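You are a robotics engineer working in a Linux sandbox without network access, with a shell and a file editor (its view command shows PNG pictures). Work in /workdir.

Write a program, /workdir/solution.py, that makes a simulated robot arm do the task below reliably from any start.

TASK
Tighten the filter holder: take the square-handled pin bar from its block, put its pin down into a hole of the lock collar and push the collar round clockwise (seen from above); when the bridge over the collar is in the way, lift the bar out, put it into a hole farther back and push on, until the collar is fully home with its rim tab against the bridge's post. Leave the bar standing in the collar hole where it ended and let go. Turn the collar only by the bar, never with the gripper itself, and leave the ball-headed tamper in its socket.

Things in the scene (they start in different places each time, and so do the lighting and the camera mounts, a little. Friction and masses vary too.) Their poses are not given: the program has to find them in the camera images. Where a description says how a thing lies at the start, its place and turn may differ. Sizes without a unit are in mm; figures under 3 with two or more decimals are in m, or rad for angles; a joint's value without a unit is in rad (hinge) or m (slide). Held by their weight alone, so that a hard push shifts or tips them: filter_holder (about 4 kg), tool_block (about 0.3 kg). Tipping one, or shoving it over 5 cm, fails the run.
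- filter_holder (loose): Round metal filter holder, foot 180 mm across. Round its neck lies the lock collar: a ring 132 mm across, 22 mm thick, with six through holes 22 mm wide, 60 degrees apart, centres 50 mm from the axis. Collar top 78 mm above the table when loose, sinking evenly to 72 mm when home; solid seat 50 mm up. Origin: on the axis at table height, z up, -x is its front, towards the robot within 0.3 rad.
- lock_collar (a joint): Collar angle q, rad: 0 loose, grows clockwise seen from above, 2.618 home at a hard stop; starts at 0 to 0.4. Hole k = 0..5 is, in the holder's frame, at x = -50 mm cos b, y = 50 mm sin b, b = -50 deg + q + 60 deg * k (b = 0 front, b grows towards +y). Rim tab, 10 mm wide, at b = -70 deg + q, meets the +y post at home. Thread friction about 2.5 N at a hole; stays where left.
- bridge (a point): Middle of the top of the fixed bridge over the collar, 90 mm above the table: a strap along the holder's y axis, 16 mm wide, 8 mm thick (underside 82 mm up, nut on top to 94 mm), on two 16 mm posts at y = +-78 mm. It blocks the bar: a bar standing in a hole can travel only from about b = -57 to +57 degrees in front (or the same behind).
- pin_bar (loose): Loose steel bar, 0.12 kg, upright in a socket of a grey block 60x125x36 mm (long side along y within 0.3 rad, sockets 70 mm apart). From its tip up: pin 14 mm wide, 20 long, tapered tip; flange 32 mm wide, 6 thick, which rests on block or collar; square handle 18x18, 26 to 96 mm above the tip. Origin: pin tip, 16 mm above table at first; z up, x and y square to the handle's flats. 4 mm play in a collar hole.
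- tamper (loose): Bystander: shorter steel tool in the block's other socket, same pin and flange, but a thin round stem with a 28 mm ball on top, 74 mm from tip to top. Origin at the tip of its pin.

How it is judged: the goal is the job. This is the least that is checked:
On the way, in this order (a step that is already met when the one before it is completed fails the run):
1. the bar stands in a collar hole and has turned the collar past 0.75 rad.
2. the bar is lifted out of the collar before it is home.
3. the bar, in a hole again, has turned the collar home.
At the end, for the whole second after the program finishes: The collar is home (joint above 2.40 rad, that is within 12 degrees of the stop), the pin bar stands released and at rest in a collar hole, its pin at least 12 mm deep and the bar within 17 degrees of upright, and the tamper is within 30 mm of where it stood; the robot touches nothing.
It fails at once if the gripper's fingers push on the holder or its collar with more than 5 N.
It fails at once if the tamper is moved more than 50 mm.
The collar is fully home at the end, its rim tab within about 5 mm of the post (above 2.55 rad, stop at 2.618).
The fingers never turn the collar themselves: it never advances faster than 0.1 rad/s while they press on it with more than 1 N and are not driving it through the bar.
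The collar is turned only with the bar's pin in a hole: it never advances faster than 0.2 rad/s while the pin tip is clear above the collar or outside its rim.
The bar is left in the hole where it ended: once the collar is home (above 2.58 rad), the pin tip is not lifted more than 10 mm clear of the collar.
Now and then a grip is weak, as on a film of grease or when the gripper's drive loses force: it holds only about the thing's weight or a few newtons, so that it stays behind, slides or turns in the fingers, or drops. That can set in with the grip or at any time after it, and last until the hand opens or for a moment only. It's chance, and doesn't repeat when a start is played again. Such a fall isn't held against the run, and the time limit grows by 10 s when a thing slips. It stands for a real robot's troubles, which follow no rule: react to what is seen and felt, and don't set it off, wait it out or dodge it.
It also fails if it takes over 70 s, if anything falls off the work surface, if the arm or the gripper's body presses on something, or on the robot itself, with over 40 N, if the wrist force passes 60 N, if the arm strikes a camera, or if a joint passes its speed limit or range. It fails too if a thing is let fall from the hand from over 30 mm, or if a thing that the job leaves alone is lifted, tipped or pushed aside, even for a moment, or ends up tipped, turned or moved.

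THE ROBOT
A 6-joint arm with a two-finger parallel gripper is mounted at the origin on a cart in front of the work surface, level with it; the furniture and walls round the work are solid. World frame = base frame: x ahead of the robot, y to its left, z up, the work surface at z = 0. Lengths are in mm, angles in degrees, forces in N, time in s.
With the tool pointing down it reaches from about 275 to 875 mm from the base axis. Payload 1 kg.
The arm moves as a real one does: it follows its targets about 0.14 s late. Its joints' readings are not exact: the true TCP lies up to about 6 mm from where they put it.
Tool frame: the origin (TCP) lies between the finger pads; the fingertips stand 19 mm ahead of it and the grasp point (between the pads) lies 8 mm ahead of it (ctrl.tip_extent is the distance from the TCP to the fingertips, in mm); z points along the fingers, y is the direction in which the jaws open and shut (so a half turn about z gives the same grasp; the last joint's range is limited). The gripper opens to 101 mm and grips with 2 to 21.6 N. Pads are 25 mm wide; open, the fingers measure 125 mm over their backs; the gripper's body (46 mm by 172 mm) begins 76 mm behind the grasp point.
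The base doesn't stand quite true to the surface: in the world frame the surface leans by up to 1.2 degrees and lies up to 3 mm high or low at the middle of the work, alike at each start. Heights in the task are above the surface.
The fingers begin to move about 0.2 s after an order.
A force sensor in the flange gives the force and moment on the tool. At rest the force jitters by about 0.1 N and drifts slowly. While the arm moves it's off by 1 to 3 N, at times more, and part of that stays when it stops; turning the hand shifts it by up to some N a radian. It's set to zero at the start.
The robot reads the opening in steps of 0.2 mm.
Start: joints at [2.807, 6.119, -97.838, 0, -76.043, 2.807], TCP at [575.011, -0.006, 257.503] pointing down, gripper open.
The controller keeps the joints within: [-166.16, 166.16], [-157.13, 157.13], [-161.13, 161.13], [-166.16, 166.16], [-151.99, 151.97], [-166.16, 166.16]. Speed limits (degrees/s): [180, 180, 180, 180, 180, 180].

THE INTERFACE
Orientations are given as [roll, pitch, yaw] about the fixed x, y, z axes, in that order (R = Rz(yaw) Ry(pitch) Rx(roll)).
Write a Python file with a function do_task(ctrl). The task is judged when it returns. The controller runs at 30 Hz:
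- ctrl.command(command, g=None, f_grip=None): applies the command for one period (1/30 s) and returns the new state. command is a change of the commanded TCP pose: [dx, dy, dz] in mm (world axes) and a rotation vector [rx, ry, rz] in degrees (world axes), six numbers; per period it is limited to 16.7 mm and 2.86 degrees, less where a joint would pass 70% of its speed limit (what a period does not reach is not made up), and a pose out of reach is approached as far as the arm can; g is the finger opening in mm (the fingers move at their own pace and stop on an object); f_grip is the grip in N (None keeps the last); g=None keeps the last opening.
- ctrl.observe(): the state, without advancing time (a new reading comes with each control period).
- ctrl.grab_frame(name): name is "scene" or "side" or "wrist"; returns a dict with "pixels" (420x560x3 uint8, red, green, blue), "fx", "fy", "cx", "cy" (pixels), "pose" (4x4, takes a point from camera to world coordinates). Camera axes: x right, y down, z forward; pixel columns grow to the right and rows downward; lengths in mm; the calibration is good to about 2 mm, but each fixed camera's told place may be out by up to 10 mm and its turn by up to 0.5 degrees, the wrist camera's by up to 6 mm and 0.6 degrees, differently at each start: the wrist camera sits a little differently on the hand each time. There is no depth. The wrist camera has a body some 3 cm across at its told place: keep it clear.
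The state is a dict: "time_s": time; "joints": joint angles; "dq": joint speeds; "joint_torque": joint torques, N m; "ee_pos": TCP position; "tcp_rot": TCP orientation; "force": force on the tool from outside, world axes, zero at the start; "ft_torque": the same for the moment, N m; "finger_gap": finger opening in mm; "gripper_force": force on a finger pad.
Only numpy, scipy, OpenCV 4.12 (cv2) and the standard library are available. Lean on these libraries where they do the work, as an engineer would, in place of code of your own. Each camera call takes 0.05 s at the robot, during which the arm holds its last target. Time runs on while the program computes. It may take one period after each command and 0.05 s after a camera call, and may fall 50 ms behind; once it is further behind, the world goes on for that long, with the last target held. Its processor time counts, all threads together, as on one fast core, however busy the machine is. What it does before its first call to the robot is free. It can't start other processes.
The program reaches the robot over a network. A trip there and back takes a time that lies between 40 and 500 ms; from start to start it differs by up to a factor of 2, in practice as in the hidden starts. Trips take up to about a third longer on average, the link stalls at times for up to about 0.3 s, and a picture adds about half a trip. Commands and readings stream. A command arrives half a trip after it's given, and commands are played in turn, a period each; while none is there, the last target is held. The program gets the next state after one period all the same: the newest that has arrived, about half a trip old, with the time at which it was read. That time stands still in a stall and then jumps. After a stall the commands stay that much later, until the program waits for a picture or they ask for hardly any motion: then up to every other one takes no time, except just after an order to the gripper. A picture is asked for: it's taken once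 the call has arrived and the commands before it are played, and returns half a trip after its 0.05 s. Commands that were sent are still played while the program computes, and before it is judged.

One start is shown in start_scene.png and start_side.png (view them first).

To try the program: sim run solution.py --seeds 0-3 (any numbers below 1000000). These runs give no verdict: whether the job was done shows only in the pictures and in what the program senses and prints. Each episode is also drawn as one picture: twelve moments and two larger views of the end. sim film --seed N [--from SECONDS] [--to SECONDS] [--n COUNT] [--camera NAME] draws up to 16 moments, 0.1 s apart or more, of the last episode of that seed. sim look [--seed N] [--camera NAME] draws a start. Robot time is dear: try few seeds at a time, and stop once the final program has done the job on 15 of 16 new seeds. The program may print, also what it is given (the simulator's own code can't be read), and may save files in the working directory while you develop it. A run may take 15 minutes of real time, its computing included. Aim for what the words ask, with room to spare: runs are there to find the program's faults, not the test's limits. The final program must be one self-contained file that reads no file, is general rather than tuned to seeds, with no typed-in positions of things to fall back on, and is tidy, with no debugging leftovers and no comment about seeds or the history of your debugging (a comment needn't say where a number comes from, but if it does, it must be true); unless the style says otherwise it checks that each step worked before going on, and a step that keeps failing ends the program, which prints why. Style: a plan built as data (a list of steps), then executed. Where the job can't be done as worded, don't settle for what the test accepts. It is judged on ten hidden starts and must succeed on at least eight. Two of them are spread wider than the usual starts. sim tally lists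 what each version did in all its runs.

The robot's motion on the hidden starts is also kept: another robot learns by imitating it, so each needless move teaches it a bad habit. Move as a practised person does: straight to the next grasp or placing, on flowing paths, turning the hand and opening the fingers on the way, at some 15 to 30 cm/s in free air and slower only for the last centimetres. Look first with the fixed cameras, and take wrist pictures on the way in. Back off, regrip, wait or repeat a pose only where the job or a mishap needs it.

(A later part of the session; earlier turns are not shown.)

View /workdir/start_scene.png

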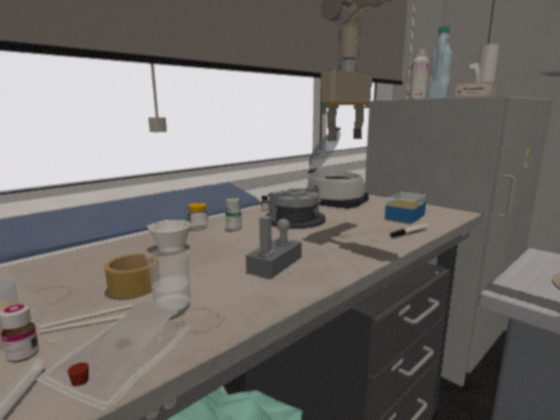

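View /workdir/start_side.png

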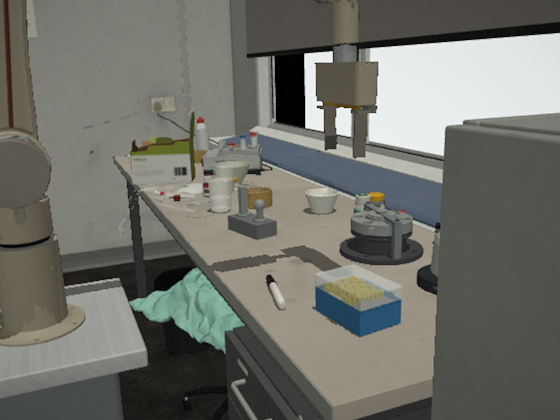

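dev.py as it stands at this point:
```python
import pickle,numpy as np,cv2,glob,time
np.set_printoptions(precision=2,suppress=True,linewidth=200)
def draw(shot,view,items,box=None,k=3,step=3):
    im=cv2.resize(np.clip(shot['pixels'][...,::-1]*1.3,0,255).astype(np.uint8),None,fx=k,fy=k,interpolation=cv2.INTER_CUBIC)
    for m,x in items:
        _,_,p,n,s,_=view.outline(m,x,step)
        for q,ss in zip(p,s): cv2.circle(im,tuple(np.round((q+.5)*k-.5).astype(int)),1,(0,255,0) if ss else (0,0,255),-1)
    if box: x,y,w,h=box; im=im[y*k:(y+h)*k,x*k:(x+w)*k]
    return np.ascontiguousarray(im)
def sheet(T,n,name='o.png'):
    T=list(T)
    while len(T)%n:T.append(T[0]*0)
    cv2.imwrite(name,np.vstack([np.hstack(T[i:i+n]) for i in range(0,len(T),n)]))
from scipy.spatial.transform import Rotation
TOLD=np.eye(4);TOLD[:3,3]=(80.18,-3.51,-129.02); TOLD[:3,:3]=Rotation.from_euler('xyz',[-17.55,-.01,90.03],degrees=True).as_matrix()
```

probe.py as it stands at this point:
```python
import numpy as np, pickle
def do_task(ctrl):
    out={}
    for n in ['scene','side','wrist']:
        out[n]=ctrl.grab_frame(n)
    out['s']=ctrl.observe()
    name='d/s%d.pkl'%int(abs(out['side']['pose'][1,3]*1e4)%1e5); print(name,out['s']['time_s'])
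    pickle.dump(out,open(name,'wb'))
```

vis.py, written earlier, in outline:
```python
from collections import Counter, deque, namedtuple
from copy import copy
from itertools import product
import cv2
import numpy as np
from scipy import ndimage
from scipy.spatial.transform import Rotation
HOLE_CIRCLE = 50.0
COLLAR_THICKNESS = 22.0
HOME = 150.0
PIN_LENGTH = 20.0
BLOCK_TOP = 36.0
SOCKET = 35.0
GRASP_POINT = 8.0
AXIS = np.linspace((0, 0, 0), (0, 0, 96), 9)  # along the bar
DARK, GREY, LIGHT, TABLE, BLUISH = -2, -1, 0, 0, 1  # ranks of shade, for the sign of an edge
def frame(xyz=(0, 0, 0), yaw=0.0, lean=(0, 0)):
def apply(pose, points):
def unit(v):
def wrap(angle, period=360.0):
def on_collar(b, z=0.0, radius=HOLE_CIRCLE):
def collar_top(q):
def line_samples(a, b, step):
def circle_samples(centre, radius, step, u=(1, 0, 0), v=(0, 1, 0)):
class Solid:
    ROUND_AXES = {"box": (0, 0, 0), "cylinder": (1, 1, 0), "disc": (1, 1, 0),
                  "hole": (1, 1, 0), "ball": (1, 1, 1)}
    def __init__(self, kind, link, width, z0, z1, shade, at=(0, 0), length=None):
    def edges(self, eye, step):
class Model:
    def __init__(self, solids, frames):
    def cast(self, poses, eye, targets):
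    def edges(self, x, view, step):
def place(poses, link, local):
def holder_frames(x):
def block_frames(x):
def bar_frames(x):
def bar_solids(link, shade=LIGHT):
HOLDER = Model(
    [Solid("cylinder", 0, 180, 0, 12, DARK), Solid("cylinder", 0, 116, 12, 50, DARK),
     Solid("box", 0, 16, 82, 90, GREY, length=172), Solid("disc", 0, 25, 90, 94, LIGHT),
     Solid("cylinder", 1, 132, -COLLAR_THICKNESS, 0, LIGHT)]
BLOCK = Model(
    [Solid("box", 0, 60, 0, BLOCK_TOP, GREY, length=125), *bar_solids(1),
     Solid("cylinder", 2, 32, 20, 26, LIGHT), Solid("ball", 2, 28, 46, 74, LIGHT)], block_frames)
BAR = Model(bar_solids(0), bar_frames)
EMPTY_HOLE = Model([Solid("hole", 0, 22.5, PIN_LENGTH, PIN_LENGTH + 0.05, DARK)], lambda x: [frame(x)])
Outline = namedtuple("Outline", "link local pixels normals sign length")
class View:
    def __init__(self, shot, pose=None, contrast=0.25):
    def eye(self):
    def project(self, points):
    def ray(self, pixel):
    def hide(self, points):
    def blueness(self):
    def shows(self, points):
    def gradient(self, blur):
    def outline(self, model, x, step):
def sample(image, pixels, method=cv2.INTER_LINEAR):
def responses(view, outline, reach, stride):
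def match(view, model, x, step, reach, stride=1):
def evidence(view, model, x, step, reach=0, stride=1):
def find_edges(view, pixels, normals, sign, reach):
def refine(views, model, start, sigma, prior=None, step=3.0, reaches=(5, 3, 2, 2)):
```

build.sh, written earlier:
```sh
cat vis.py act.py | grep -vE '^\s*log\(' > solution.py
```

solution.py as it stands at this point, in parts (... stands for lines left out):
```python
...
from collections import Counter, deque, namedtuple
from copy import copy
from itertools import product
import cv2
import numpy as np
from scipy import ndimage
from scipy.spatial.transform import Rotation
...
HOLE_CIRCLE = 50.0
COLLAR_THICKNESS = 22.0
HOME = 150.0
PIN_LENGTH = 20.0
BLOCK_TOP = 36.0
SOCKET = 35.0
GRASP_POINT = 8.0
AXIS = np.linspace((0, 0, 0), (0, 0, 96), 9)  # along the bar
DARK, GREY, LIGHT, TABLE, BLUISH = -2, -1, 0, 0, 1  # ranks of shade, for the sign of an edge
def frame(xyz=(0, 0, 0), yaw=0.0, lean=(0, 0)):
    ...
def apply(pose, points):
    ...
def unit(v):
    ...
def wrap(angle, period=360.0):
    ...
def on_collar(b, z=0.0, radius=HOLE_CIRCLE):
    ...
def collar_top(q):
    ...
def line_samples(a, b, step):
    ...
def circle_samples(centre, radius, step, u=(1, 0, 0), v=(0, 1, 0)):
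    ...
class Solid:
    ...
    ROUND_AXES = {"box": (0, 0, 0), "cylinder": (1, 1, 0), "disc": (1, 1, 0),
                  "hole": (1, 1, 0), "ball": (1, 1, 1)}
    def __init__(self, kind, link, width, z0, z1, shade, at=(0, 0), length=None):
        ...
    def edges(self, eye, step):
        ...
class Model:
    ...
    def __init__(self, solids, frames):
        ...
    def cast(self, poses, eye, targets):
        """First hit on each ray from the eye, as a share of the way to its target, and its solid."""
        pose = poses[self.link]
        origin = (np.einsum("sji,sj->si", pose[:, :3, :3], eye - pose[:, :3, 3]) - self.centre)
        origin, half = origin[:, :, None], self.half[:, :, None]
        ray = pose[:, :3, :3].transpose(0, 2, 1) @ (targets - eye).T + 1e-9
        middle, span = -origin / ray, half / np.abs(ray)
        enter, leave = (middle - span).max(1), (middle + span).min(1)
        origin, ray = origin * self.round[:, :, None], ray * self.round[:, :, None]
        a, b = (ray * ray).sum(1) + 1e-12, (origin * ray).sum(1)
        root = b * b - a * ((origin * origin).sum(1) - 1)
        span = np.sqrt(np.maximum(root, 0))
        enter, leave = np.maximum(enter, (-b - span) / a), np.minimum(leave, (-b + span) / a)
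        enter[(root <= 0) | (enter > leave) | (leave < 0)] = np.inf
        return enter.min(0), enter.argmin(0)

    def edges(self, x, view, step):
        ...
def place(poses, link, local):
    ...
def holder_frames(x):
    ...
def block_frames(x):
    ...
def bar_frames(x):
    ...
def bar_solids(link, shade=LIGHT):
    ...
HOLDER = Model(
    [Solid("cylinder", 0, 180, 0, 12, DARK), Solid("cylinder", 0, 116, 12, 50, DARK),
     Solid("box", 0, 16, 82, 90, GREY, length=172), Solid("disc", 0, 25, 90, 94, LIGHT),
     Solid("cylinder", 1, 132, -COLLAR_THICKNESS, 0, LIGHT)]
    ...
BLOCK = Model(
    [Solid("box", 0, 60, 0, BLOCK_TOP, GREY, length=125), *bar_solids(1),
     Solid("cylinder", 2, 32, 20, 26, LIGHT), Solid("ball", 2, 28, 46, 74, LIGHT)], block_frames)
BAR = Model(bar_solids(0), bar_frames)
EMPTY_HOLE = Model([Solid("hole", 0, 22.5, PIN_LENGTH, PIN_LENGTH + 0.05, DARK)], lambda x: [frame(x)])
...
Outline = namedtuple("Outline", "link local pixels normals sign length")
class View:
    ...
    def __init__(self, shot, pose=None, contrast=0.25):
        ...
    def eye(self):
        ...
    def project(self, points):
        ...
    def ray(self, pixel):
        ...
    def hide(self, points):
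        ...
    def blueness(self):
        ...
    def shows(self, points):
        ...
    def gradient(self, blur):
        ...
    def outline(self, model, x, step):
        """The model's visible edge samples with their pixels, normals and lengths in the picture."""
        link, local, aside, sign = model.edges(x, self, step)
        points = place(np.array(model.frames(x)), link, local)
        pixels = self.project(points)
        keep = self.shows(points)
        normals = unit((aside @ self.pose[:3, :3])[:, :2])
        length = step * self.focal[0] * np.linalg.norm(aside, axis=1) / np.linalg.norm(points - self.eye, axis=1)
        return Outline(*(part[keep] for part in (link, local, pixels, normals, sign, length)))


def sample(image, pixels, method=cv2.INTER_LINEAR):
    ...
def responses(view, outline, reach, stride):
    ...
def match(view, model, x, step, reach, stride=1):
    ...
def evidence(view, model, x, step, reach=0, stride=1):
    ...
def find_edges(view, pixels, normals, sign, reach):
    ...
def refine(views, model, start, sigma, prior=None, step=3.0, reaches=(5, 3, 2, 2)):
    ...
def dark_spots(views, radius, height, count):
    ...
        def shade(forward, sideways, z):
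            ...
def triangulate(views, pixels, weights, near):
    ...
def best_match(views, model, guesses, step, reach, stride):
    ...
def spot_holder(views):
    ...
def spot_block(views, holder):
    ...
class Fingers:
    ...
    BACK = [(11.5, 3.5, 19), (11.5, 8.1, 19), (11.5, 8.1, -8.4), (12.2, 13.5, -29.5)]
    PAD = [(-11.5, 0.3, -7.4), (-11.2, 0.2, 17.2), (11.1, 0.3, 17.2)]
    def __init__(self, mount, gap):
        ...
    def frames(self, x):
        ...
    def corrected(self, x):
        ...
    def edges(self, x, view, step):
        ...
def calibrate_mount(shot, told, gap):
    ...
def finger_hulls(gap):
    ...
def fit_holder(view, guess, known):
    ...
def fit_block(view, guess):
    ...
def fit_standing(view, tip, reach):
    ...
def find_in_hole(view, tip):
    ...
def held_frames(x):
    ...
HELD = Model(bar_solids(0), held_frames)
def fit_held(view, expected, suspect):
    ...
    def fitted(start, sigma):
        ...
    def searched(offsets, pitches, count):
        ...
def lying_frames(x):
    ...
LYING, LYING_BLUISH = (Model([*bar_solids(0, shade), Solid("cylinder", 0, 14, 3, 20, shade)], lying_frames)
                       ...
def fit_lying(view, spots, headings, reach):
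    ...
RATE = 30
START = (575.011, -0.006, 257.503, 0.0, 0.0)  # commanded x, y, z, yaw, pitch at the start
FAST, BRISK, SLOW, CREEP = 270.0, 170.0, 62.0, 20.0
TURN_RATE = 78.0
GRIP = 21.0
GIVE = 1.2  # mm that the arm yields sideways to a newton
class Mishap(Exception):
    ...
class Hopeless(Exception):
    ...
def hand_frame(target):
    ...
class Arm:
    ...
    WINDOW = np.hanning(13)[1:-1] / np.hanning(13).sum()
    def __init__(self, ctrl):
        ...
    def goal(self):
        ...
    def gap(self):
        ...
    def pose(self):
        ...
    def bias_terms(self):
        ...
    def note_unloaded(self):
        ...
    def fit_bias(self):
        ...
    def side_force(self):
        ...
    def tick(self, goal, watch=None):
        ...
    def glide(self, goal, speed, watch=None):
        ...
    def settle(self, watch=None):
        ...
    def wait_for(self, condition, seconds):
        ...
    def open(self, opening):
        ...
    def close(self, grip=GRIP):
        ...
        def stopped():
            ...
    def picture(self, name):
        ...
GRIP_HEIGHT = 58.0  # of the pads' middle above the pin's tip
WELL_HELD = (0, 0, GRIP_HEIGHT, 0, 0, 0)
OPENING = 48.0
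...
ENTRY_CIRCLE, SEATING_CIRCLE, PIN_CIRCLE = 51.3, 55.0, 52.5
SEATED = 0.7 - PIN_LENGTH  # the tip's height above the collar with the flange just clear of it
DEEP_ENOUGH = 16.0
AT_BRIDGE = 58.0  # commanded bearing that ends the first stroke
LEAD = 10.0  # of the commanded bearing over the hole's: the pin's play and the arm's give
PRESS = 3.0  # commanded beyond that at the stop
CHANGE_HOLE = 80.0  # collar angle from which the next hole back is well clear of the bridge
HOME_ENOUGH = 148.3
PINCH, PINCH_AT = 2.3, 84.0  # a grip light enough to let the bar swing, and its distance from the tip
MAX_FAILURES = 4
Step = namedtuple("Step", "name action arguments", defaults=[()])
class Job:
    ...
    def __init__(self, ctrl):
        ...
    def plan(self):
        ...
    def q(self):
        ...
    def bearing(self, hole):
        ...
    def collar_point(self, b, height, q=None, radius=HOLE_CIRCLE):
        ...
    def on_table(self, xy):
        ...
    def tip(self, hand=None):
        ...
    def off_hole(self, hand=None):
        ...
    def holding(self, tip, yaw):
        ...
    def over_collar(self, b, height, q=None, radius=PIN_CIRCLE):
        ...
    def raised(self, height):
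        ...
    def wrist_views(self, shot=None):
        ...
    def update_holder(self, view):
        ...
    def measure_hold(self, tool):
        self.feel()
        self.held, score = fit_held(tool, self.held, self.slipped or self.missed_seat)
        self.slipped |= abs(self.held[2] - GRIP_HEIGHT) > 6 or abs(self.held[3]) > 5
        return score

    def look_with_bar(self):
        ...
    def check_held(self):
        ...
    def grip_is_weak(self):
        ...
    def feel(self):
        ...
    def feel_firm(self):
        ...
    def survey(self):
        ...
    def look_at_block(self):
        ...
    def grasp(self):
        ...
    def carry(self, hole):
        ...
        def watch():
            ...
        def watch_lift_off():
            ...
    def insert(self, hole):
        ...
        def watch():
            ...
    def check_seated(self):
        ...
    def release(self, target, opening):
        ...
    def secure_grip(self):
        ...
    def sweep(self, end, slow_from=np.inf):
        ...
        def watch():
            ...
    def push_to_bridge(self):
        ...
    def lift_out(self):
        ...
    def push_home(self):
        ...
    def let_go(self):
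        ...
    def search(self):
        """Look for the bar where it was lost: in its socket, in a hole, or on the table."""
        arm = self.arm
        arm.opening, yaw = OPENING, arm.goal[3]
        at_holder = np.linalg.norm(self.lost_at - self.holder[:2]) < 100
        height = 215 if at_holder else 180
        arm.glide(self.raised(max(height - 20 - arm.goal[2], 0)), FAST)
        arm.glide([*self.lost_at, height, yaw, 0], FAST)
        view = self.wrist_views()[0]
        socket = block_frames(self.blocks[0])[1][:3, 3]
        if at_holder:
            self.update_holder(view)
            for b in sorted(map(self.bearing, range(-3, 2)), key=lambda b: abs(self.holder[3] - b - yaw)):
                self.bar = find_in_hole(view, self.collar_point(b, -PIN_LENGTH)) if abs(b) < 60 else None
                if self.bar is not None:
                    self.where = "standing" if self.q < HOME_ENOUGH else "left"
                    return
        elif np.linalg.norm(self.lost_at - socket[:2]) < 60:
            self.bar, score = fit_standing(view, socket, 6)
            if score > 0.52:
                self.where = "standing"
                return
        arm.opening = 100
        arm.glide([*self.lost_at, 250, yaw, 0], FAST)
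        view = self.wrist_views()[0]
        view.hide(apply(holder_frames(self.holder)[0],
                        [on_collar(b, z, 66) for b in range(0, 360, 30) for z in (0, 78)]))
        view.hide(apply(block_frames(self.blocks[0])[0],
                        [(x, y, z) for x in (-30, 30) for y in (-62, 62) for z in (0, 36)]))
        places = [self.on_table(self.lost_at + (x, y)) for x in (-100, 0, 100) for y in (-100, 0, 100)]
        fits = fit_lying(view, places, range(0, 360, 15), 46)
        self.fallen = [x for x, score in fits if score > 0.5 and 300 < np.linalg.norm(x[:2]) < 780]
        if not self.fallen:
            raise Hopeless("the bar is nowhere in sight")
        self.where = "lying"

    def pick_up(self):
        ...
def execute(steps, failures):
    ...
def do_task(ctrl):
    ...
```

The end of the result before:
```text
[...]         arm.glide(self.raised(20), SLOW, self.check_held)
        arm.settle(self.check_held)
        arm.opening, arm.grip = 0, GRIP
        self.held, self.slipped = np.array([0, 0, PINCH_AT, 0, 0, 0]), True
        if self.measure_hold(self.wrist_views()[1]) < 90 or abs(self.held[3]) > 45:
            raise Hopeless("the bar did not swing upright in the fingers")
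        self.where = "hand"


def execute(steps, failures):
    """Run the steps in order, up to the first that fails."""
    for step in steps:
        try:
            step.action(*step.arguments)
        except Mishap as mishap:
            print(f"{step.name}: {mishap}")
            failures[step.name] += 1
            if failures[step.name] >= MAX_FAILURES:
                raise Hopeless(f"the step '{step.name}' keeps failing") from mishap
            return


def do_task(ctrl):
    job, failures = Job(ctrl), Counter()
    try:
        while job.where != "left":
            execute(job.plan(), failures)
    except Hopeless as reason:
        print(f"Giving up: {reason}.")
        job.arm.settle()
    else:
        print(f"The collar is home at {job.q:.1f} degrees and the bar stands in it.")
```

```bash
cd /workdir; python3 - <<'E'
s=open('vis.py').read()
s=s.replace('''        length = step * self.focal[0] * np.linalg.norm(aside, axis=1) / np.linalg.norm(points - self.eye, axis=1)
''','''        scale = self.focal[0] / np.linalg.norm(points - self.eye, axis=1)
        length = step * scale * np.linalg.norm(aside, axis=1)
''').replace("vision\n\n\nOutline","vision\n\nOutline")
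s=s.replace('origin = (np.einsum("sji,sj->si", pose[:, :3, :3], eye - pose[:, :3, 3]) - self.centre)','origin = np.einsum("sji,sj->si", pose[:, :3, :3], eye - pose[:, :3, 3]) - self.centre')
open('vis.py','w').write(s)
s=open('act.py').read()
s=s.replace("        self.slipped |= abs(self.held[2] - GRIP_HEIGHT) > 6 or abs(self.held[3]) > 5\n","        self.slipped |= np.abs(self.held - WELL_HELD)[[0, 2, 3]].max() > 5.5\n")
s=s.replace('''                return
        arm.opening = 100
        arm.glide([*self.lost_at, 250, yaw, 0], FAST)
''','''                return
        self.search_table()

    def search_table(self):
        self.arm.opening = 100
        self.arm.glide([*self.lost_at, 250, self.arm.goal[3], 0], FAST)
''')
open('act.py','w').write(s)
E
sh build.sh; python3 -m pyflakes solution.py 2>/dev/null; sed -n 322,560p solution.py; sim run solution.py --seeds 100-107 | grep -v "printed:"
```

```text
solution.py:329:9: local variable 'poses' is assigned to but never used
    Returns the parameters and the share of the model's edges that lie on a picture's edge."""
    x, sigma = np.array(start, float), np.array(sigma, float)
    prior = x.copy() if prior is None else np.array(prior, float)
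    free = sigma > 0
    share = 0.0
    for reach in reaches:
        rows, misses, weights = [], [], []
        poses = np.array(model.frames(x))
        nudged = [np.array(model.frames(x + d)) for d in 0.01 * np.diag(sigma)[free]]
        for view in views:
            link, local, pixels, normals, sign, _ = view.outline(model, x, step)
            if len(link) < 12:
                continue
            offset, contrast = find_edges(view, pixels, normals, sign, reach)
            rows.append(np.column_stack([((view.project(place(p, link, local)) - pixels) * normals).sum(1)
                                         for p in nudged]) / 0.01)
            misses.append(offset)
            weights.append(np.clip(contrast / view.contrast, 0, 1))
        if not rows:
            return x, 0.0
        jacobian, miss, weight = np.vstack(rows), np.concatenate(misses), np.concatenate(weights)
        pull = (prior - x)[free] / sigma[free]
        change = np.zeros(free.sum())
        for _ in range(5):
            w = np.sqrt(weight / (1 + ((miss - jacobian @ change) / (0.25 * reach)) ** 2))
            change = np.linalg.lstsq(np.vstack([jacobian * w[:, None], np.eye(len(pull))]),
                                     np.concatenate([miss * w, pull]), rcond=None)[0]
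        x[free] += change * sigma[free]
        share = float(np.mean((np.abs(miss - jacobian @ change) < 1) & (weight > 0.3)))
    return x, share


def dark_spots(views, radius, height, count):
    """Places within the arm's reach where the fixed cameras show a dark grey body on the light table."""
    grid = np.stack(np.meshgrid(np.arange(250, 900, 8.0), np.arange(-700, 700, 8.0), [0.0]), -1)[:, :, 0]
    total = 0
    for view in views:
        image = np.log(cv2.GaussianBlur(view.grey, (0, 0), 2) + 10)
        colour = cv2.cvtColor(cv2.GaussianBlur(view.pixels, (0, 0), 2), cv2.COLOR_RGB2HSV)[..., 1]
        image += np.clip((colour - np.float32(70)) / 60, 0, 1)
        towards = unit((view.eye - grid) * [1, 1, 0])
        aside = np.cross(towards, [0, 0, 1])

        def shade(forward, sideways, z):
            return sample(image, view.project(grid + towards * forward + aside * sideways + [0, 0, z]))

        inner, outer = radius
        body = np.mean([shade(inner, s * 0.7 * inner, height) for s in (-1, 0, 1)], 0)
        around = [shade(f * outer, s * outer, 0) - body
                  for f, s in ((1.4, 0), (1, 0.8), (1, -0.8), (0, 1), (0, -1))]
        score = np.clip(around, -0.2, 0.6).mean(0) * (body > 0)
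        total = total + ndimage.gaussian_filter(ndimage.maximum_filter(score, 3), 1)
    distance = np.linalg.norm(grid, axis=-1)
    total[(distance < 275) | (distance > 875)] = 0
    peaks = np.argwhere((total == ndimage.maximum_filter(total, 9)) & (total > 0))
    return [grid[tuple(p)] for p in sorted(peaks, key=lambda p: -total[tuple(p)])[:count]]


def triangulate(views, pixels, weights, near):
    """Point on the table closest to the weighted camera rays through the pixels."""
    rows, values = [np.diag([0.02, 0.02, 1.0])], [np.array([0.02, 0.02, 0]) * near]
    for view, pixel, weight in zip(views, pixels, weights):
        ray = view.ray(pixel)
        off_ray = weight * (np.eye(3) - np.outer(ray, ray))
        rows.append(off_ray)
        values.append(off_ray @ view.eye)
    return np.linalg.lstsq(np.vstack(rows), np.concatenate(values), rcond=None)[0] * [1, 1, 0]


def best_match(views, model, guesses, step, reach, stride):
    """The guess that matches the pictures best, moved to where it matched, and its score."""
    results = [[match(view, model, x, step, reach, stride) for view in views] for x in guesses]
    best = int(np.argmax([sum(r[0] for r in result) for result in results]))
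    scores, pixels = zip(*results[best])
    x = np.array(guesses[best], float)
    if len(views) == 1:
        ray = views[0].ray(pixels[0])
        x[:3] = views[0].eye + ray * (x[2] - views[0].eye[2]) / ray[2]
    else:
        x[:3] = triangulate(views, pixels, (np.array(scores) / max(max(scores), 1e-6)) ** 2, x[:3])
    return x, float(np.mean(scores))


def spot_holder(views):
    guesses = [[*p, 0, 12, 0, 0] for p in dark_spots(views, (60, 105), 25, 6)]
    x, _ = best_match(views, HOLDER, guesses, 14, 16, 2)
    guesses = [[*x[:3], yaw, 12, 0, 0] for yaw in range(-40, 41, 10)]
    return best_match(views, HOLDER, guesses, 14, 8, 1)


def spot_block(views, holder):
    """Likely poses of the block, the best first."""
    spots = [p for p in dark_spots(views, (30, 80), 18, 12) if np.linalg.norm(p - holder[:3]) > 110]
    rough = [best_match(views, BLOCK, [[*p, yaw, side] for yaw in (-25, 0, 25)
                                       for side in (-1, 1)], 12, 16, 2) for p in spots]
    fine = [best_match(views, BLOCK, [[*x[:3], x[3] + turn, side] for turn in range(-20, 21, 10)
                                      for side in (-1, 1)], 12, 7, 1)
            for x, _ in sorted(rough, key=lambda r: -r[1])[:3]]
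    return sorted(fine, key=lambda r: -r[1])


class Fingers:
    """The outline of the two fingers in the tool frame; x is the error of the camera's mount."""
    # Corners as (x, distance outside the pad's face, z).
    BACK = [(11.5, 3.5, 19), (11.5, 8.1, 19), (11.5, 8.1, -8.4), (12.2, 13.5, -29.5)]
    PAD = [(-11.5, 0.3, -7.4), (-11.2, 0.2, 17.2), (11.1, 0.3, 17.2)]

    def __init__(self, mount, gap):
        self.mount, self.gap = mount, gap

    def frames(self, x):
        return [self.mount @ np.linalg.inv(self.corrected(x))]

    def corrected(self, x):
        pose = self.mount.copy()
        pose[:3, :3] = Rotation.from_rotvec(x[3:], degrees=True).as_matrix() @ pose[:3, :3]
        pose[:3, 3] += x[:3]
        return pose

    def edges(self, x, view, step):
        lines = [line_samples(a, b, step) for chain in (self.BACK, self.PAD)
                 for a, b in zip(chain, chain[1:])]
        points, tangents = (np.vstack(part) for part in zip(*lines))
        points = points + [0, self.gap / 2, 0]
        points, tangents = (np.vstack([p, p * [1, -1, 1]]) for p in (points, tangents))
        aside = np.cross(unit(points - view.eye), tangents)
        return np.zeros(len(points), int), points, aside, -np.sign(points[:, 1])


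def calibrate_mount(shot, told, gap):
    """The wrist camera's true pose in the tool frame, from where the open fingers appear."""
    view, fingers = View(shot, told, 0.15), Fingers(told, gap)
    _, tcp = match(view, fingers, np.zeros(6), 2, 22, 2)
    start = [*-(view.eye + view.ray(tcp) * np.linalg.norm(view.eye)), 0, 0, 0]
    x, share = refine([view], fingers, start, [3.5] * 3 + [0.3] * 3, np.zeros(6), 1.5, (8, 5, 3, 2, 2))
    return fingers.corrected(x), share


def finger_hulls(gap):
    """Corners round each finger's tip and root, in the tool frame."""
    sections = [(19, 1, 9), (-7, 1, 9), (-8, 4.5, 9), (-32, 7, 16), (-65, 7, 20)]  # z, inside, outside
    return [np.array([(x, side * (gap / 2 + y), z) for z, *faces in pair for x in (-12, 12) for y in faces])
            for side in (-1, 1) for pair in zip(sections, sections[1:])]


def fit_holder(view, guess, known):
    """The holder in a wrist picture. The holes repeat every 60 degrees, so the collar's angle is
    taken nearest to the guess. A known holder has been seen from close by and has hardly moved."""
    x = np.array(guess, float)
    turn_collar, turn_bridge = np.eye(7)[4], np.eye(7)[3] + np.eye(7)[4]
    if known:
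        guesses = [x + turn * turn_collar for turn in range(-30, 30, 5)]
        x[4] = best_match([view], HOLDER, guesses, 6, 4, 2)[0][4]
        sigma = [1, 1, 0.7, 0.4, 10, 0.15, 0.15]
    else:
        x, _ = best_match([view], HOLDER, [x + turn * turn_collar for turn in range(-30, 30, 10)], 9, 36, 3)
        x, _ = best_match([view], HOLDER, [x + turn * turn_bridge for turn in range(-24, 25, 4)], 6, 6, 2)
        sigma = [10, 10, 4, 8, 10, 0.5, 0.5]
    x[4] = guess[4] + wrap(x[4] - guess[4], 60)
    return refine([view], HOLDER, x, sigma, reaches=(8, 5, 3, 2, 2))


def fit_block(view, guess):
    """The block in a wrist picture, and the side on which the tamper does not stand."""
    guesses = [[*guess[:3], guess[3] + turn, guess[4]] for turn in range(-16, 17, 8)]
    x, _ = best_match([view], BLOCK, guesses, 5, 54, 3)
    x, _ = refine([view], BLOCK, x, [10, 10, 4, 8, 0], step=2, reaches=(8, 5, 3))
    x[4] = best_match([view], BLOCK, [[*x[:4], side] for side in (-1, 1)], 3, 2, 1)[0][4]
    return refine([view], BLOCK, x, [5, 5, 3, 3, 0], step=2, reaches=(3, 2))


def fit_standing(view, tip, reach):
    """The bar standing free with its tip near a point, and how well its edges match."""
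    x, _ = best_match([view], BAR, [[*tip, yaw, 0, 0] for yaw in range(-45, 45, 5)], 2, reach, 1)
    x, _ = refine([view], BAR, x, [2, 2, 0.3, 8, 1, 1], step=1.5, reaches=(3, 2, 2, 2))
    return x, match(view, BAR, x, 1.5, 0)[0]


def find_in_hole(view, tip):
    """The bar, if it stands in the collar hole where its tip would be at this point."""
    bar, score = fit_standing(view, tip, 8)
    empty = match(view, EMPTY_HOLE, tip, 1.5, 2)[0]
    return bar if score > max(0.3, empty + 0.1) else None


def held_frames(x):
    """Bar in the tool frame. x: where its axis crosses the pads' middle, how far above its tip
    that is, its pitch between the pads, and the small yaw and roll that the pads allow."""
    pads = frame((x[0], x[1], GRASP_POINT)) @ np.diag([1.0, -1, -1, 1])
    return [pads @ frame(yaw=x[4], lean=(x[5], x[3])) @ frame((0, 0, -x[2]))]


HELD = Model(bar_solids(0), held_frames)


def fit_held(view, expected, suspect):
    """The bar between the pads, in a wrist picture posed in the tool frame, and the evidence for it.
    All poses are searched only if a slip is suspected or a quick search points to one."""
    def fitted(start, sigma):
        x, _ = refine([view], HELD, start, sigma, step=1.5, reaches=(6, 4, 3, 2, 2))
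        return x, evidence(view, HELD, x, 1.5)

    def searched(offsets, pitches, count):
        guesses = [[offset, 0, height, pitch, 0, 0]
                   for offset in offsets for height in range(42, 105, 5) for pitch in pitches]
        order = np.argsort([evidence(view, HELD, x, 3, 4, 2) for x in guesses])
        return max((fitted(guesses[i], [4, 0.3, 5, 5, 2, 0.5]) for i in order[-count:]),
                   key=lambda fit: fit[1])

    stayed = fitted(expected, [1, 0.3, 1.5, 1.5, 2, 0.5])
    if not suspect and searched([0], range(-16, 17, 8), 3)[1] < stayed[1] + 15:
        return stayed
    moved = searched(range(-12, 13, 6), range(-48, 41, 8), 10)
    return moved if moved[1] > stayed[1] + (10 if suspect else 22) else stayed


def lying_frames(x):
    """Bar resting on its flange and its handle's end. x: the point of the table under its middle,
    and the heading from its tip to its handle."""
    return [frame(x[:3], x[3]) @ frame((-48, 0, 18.5), lean=(0, 95.7))]


LYING, LYING_BLUISH = (Model([*bar_solids(0, shade), Solid("cylinder", 0, 14, 3, 20, shade)], lying_frames)
                       for shade in (LIGHT, BLUISH))


def fit_lying(view, spots, headings, reach):
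    """Poses of a bar lying on the table near the spots and how well they match, the best first.
    Brightness shows the bar best in the light, colour in a shadow."""
    blueness = view.blueness()
    channels = ((view, LYING), (blueness, LYING_BLUISH))
    table_grey, fits = np.percentile(view.grey, 80), []
    for spot, (channel, model) in product(spots, channels):
        x, _ = best_match([channel], model, [[*spot, heading] for heading in headings], 5, reach, 2)
        guesses = [[*x[:3], x[3] + turn + flip] for turn in (-6, 0, 6) for flip in (0, 180)]
        x, _ = best_match([channel], model, guesses, 3, 6, 1)
        x, _ = refine([channel], model, x, [5, 5, 0, 6], step=2, reaches=(3, 2))
        pose = lying_frames(x)[0]
        axis = apply(pose, AXIS)
seed 100: ran (19.11 s, 1.18 s of it while the program computed)
  peaks (forces smoothed over 0.04 s; joint_speed as a share of its limit): {'wrist_N': 6.28, 'joint_speed': 0.45}
    The collar is home at 150.1 degrees and the bar stands in it.
seed 101: ran (20.01 s, 1.11 s of it while the program computed)
  peaks (forces smoothed over 0.04 s; joint_speed as a share of its limit): {'wrist_N': 6.86, 'joint_speed': 0.46}
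    The collar is home at 150.0 degrees and the bar stands in it.
seed 102: ran (20.33 s, 1.15 s of it while the program computed)
  peaks (forces smoothed over 0.04 s; joint_speed as a share of its limit): {'wrist_N': 6.9, 'joint_speed': 0.46}
    The collar is home at 150.0 degrees and the bar stands in it.
seed 103: ran (20.23 s, 1.1 s of it while the program computed)
  peaks (forces smoothed over 0.04 s; joint_speed as a share of its limit): {'wrist_N': 6.46, 'joint_speed': 0.49}
    carry it over a hole: the grip gave way
    The collar is home at 150.1 degrees and the bar stands in it.
seed 104: ran (18.87 s, 1.16 s of it while the program computed)
  peaks (forces smoothed over 0.04 s; joint_speed as a share of its limit): {'wrist_N': 7.13, 'joint_speed': 0.44}
    The collar is home at 150.1 degrees and the bar stands in it.
seed 105: ran (18.88 s, 1.6 s of it while the program computed)
  peaks (forces smoothed over 0.04 s; joint_speed as a share of its limit): {'wrist_N': 6.0, 'joint_speed': 0.47}
    The collar is home at 150.1 degrees and the bar stands in it.
seed 106: ran (18.62 s, 1.12 s of it while the program computed)
  peaks (forces smoothed over 0.04 s; joint_speed as a share of its limit): {'wrist_N': 6.03, 'joint_speed': 0.57}
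    The collar is home at 150.1 degrees and the bar stands in it.
seed 107: ran (19.82 s, 1.14 s of it while the program computed)
  peaks (forces smoothed over 0.04 s; joint_speed as a share of its limit): {'wrist_N': 6.29, 'joint_speed': 0.46}
    The collar is home at 150.0 degrees and the bar stands in it.
seed 100 drawn, picture: /workdir/pics/film_64_100.png
seed 101 drawn, picture: /workdir/pics/film_64_101.png
seed 102 drawn, picture: /workdir/pics/film_64_102.png
seed 103 drawn, picture: /workdir/pics/film_64_103.png
seed 104 drawn, picture: /workdir/pics/film_64_104.png
seed 105 drawn, picture: /workdir/pics/film_64_105.png
seed 106 drawn, picture: /workdir/pics/film_64_106.png
seed 107 drawn, picture: /workdir/pics/film_64_107.png
8 run
```

```bash
cd /workdir; python3 - <<'E'
s=open('vis.py').read()
s=s.replace("        poses = np.array(model.frames(x))\n        nudged","        nudged")
open('vis.py','w').write(s)
E
sh build.sh; python3 -m pyflakes solution.py; sim run solution.py --seeds 108-115 | grep -vE "printed:|drawn"; python3 - <<'E'
from dev import *
T=[]
for s in range(100,116):
    im=cv2.imread(glob.glob(f'pics/film_*_{s}.png')[0]); H=im.shape[0]; b=im[675:]
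    t=np.hstack([b[20:320,150:450],cv2.resize(b[150:330,800:1100],(500,300))]); cv2.putText(t,str(s),(5,25),0,.8,(0,255,255),2);T.append(t)
sheet(T[:8],2,'o.png');sheet(T[8:],2,'o2.png')
E
```

View /workdir/o.png

View /workdir/o2.png

```text
seed 108: ran (19.38 s, 1.19 s of it while the program computed)
  peaks (forces smoothed over 0.04 s; joint_speed as a share of its limit): {'wrist_N': 6.98, 'joint_speed': 0.45}
    The collar is home at 150.0 degrees and the bar stands in it.
seed 109: ran (20.14 s, 1.18 s of it while the program computed)
  peaks (forces smoothed over 0.04 s; joint_speed as a share of its limit): {'wrist_N': 6.14, 'joint_speed': 0.45}
    The collar is home at 150.0 degrees and the bar stands in it.
seed 110: ran (18.36 s, 1.16 s of it while the program computed)
  peaks (forces smoothed over 0.04 s; joint_speed as a share of its limit): {'wrist_N': 6.56, 'joint_speed': 0.45}
    The collar is home at 149.8 degrees and the bar stands in it.
seed 111: ran (9.08 s, 0.92 s of it while the program computed)
  peaks (forces smoothed over 0.04 s; joint_speed as a share of its limit): {'wrist_N': 1.26, 'joint_speed': 0.22}
    look at the bar: the bar is not where it was expected
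    look at the bar: the bar is not where it was expected
    look at the bar: the bar is not where it was expected
    look at the bar: the bar is not where it was expected
    Giving up: the step 'look at the bar' keeps failing.
seed 112: ran (18.62 s, 1.18 s of it while the program computed)
  peaks (forces smoothed over 0.04 s; joint_speed as a share of its limit): {'wrist_N': 5.77, 'joint_speed': 0.44}
    The collar is home at 150.1 degrees and the bar stands in it.
seed 113: ran (18.8 s, 1.26 s of it while the program computed)
  peaks (forces smoothed over 0.04 s; joint_speed as a share of its limit): {'wrist_N': 6.71, 'joint_speed': 0.46}
    The collar is home at 150.2 degrees and the bar stands in it.
seed 114: ran (18.46 s, 1.23 s of it while the program computed)
  peaks (forces smoothed over 0.04 s; joint_speed as a share of its limit): {'wrist_N': 6.7, 'joint_speed': 0.55}
    The collar is home at 150.0 degrees and the bar stands in it.
seed 115: ran (18.92 s, 1.14 s of it while the program computed)
  peaks (forces smoothed over 0.04 s; joint_speed as a share of its limit): {'wrist_N': 6.35, 'joint_speed': 0.47}
    The collar is home at 150.1 degrees and the bar stands in it.
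8 run
```

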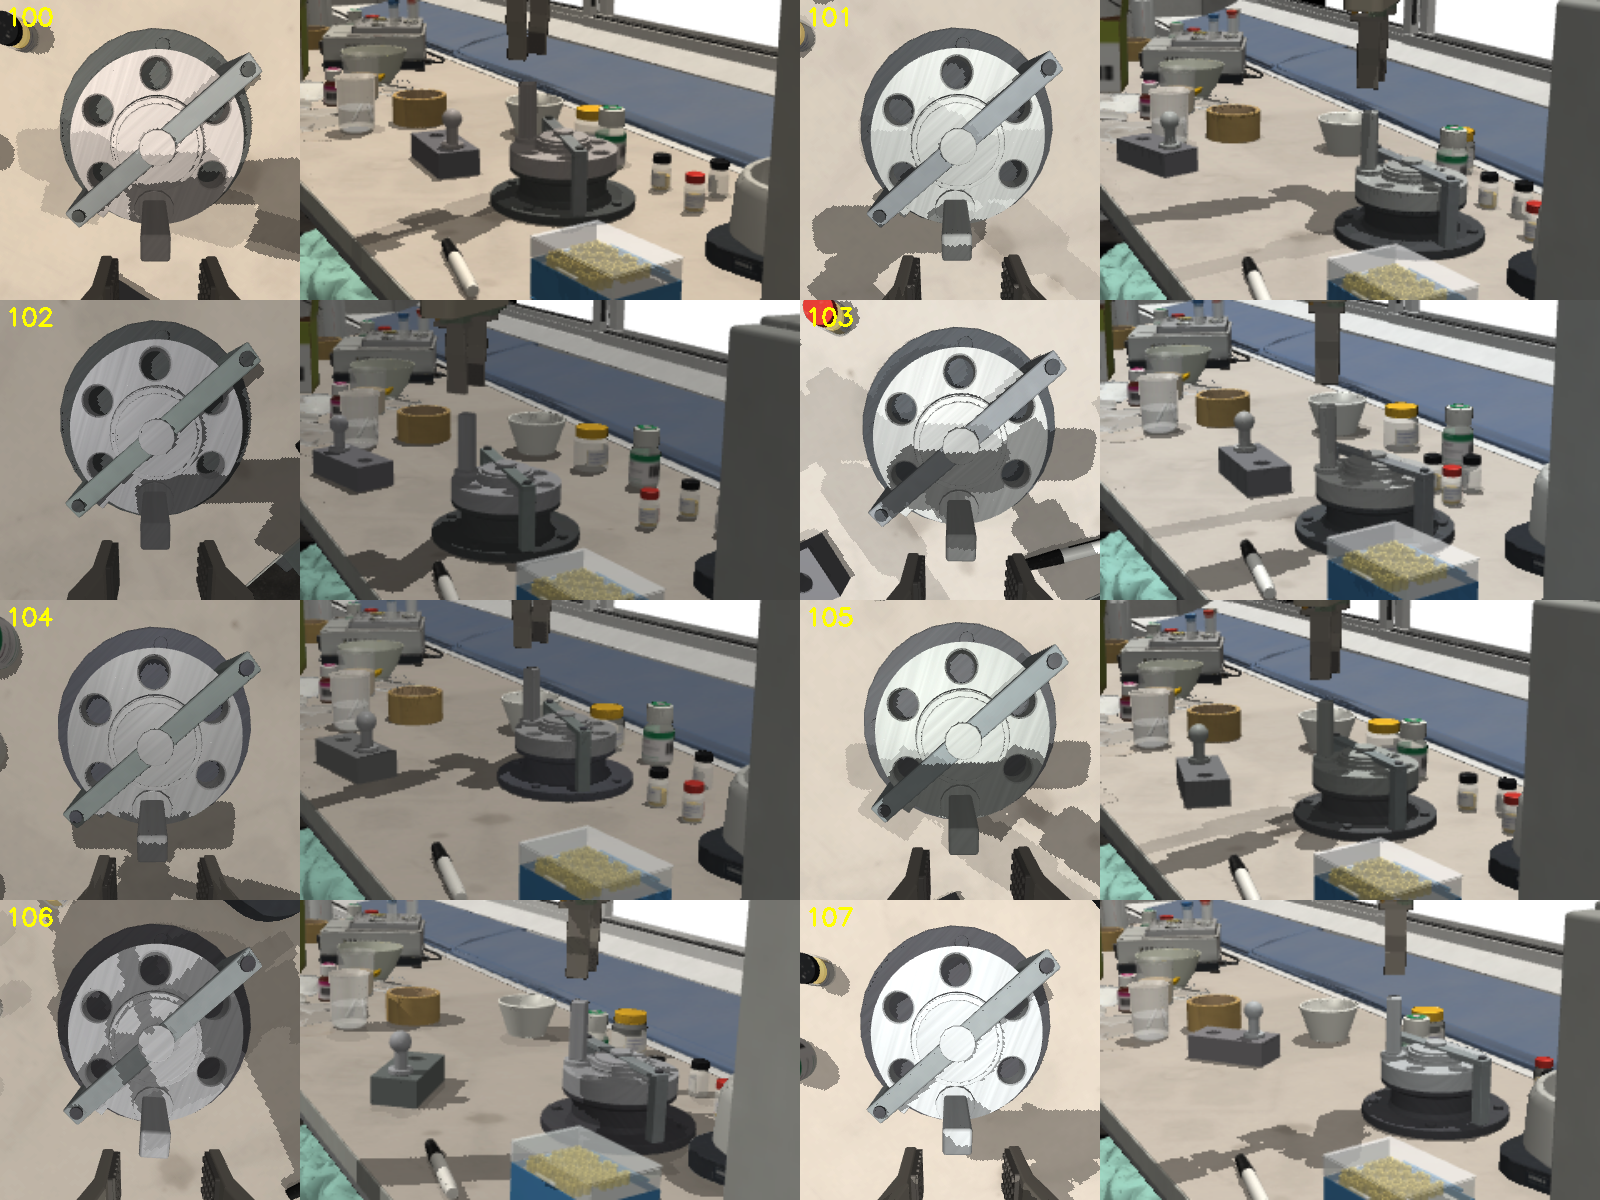

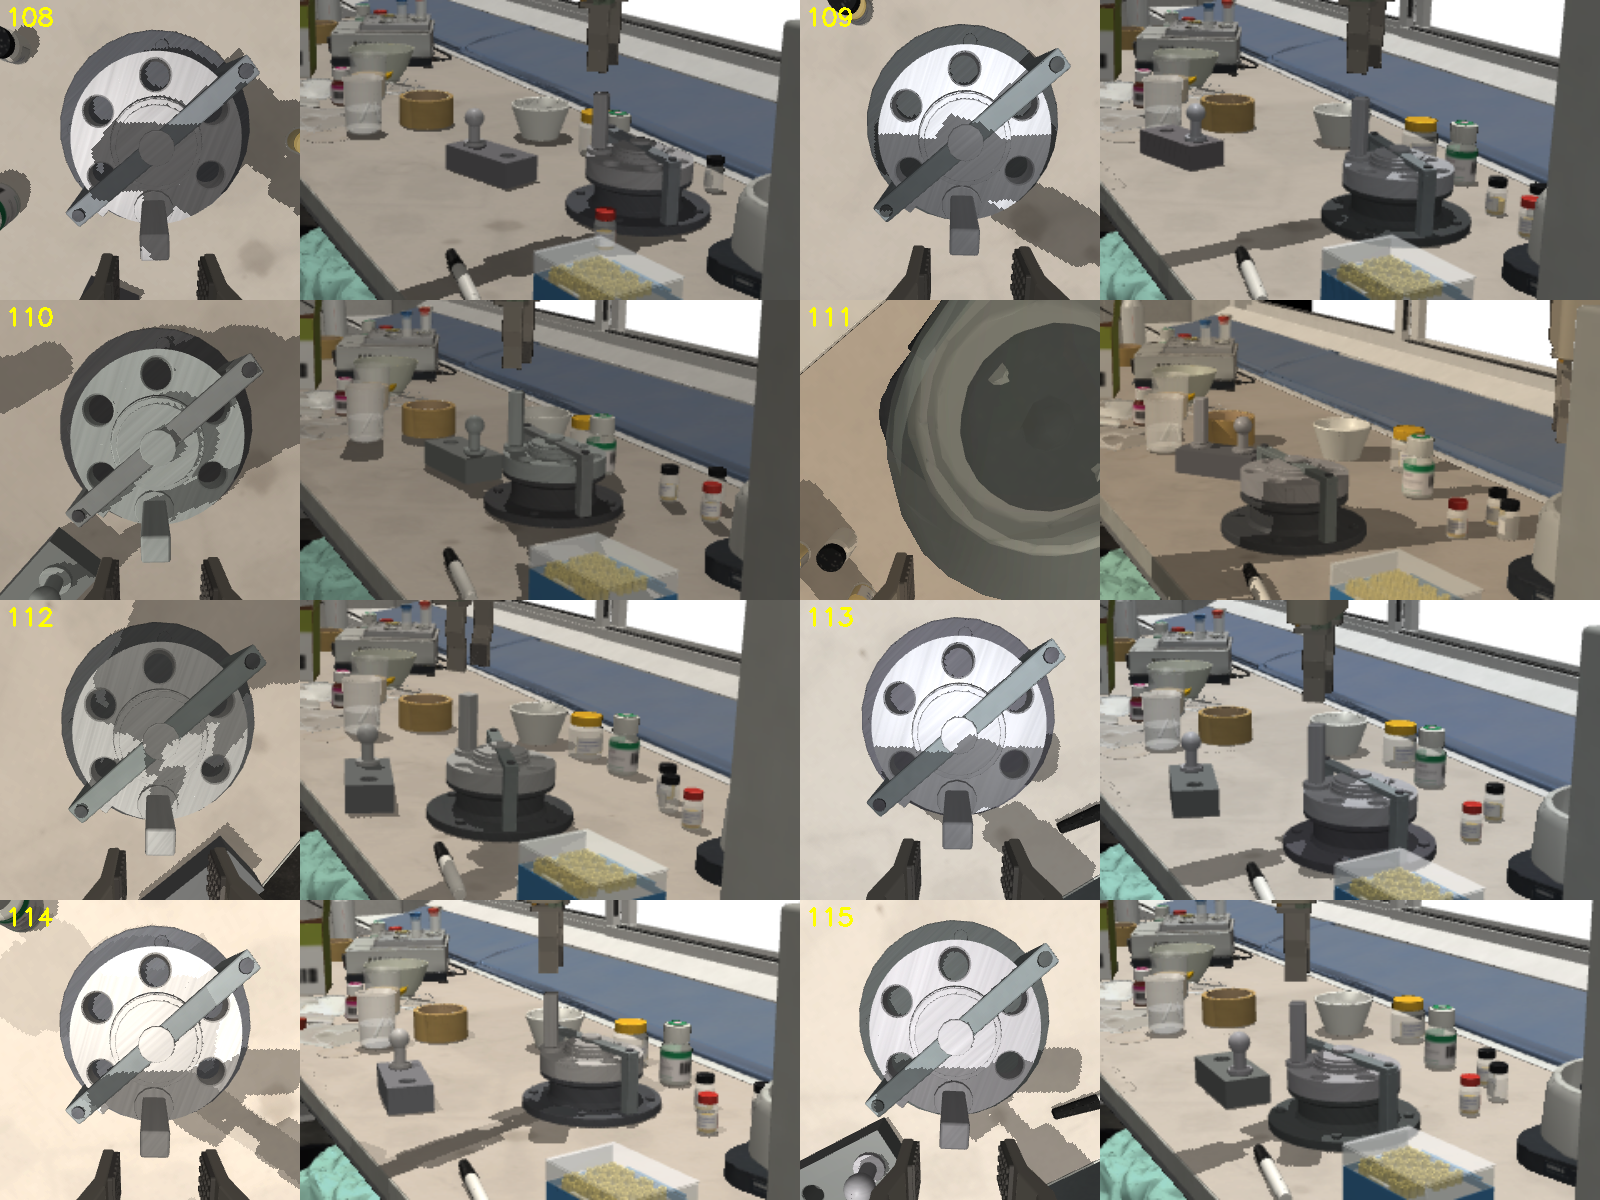

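```bash
cd /workdir; cp solution.py solution_v1.py.bak; sim run probe.py --seeds 111 | grep d/s; P=$(ls -t d/s*.pkl | head -1); cat > t.py <<E
from vis import *; from dev import *
d=pickle.load(open('$P','rb'))
V=[View(d['scene']),View(d['side'])]
h,hs=spot_holder(V);print(h,hs)
print(np.array(dark_spots(V,(30,80),18,25))[:,:2].tolist()); print(spot_block(V,h))
sheet([cv2.resize(d[n]['pixels'][120:330,130:470,::-1],None,fx=2.5,fy=2.5,interpolation=cv2.INTER_CUBIC) for n in('scene','side')],2)
E
python3 t.py
```

View /workdir/o.png

```text
    d/s96421.pkl 1.0167
[516.25 108.25   0.     0.    12.     0.     0.  ] 0.3293048682444767
[[490.0, 148.0], [482.0, 92.0], [522.0, 436.0], [250.0, 124.0], [722.0, -108.0], [378.0, -28.0], [570.0, -244.0], [570.0, -172.0], [266.0, 540.0], [698.0, -252.0], [858.0, 132.0], [842.0, -196.0], [706.0, -420.0], [658.0, -468.0], [778.0, 52.0], [466.0, -444.0], [642.0, 348.0], [362.0, -436.0], [250.0, 468.0], [282.0, -196.0], [426.0, -140.0], [762.0, 428.0], [266.0, -364.0], [274.0, 692.0], [442.0, 692.0]]
[(array([ 521.59, -194.99,   -0.  ,  -35.  ,    1.  ]), 0.20743719375841413), (array([ 703.31, -138.52,    0.  ,  -35.  ,    1.  ]), 0.20311605491393814), (array([ 695.16, -254.09,   -0.  ,   15.  ,    1.  ]), 0.18949760939322768)]
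```

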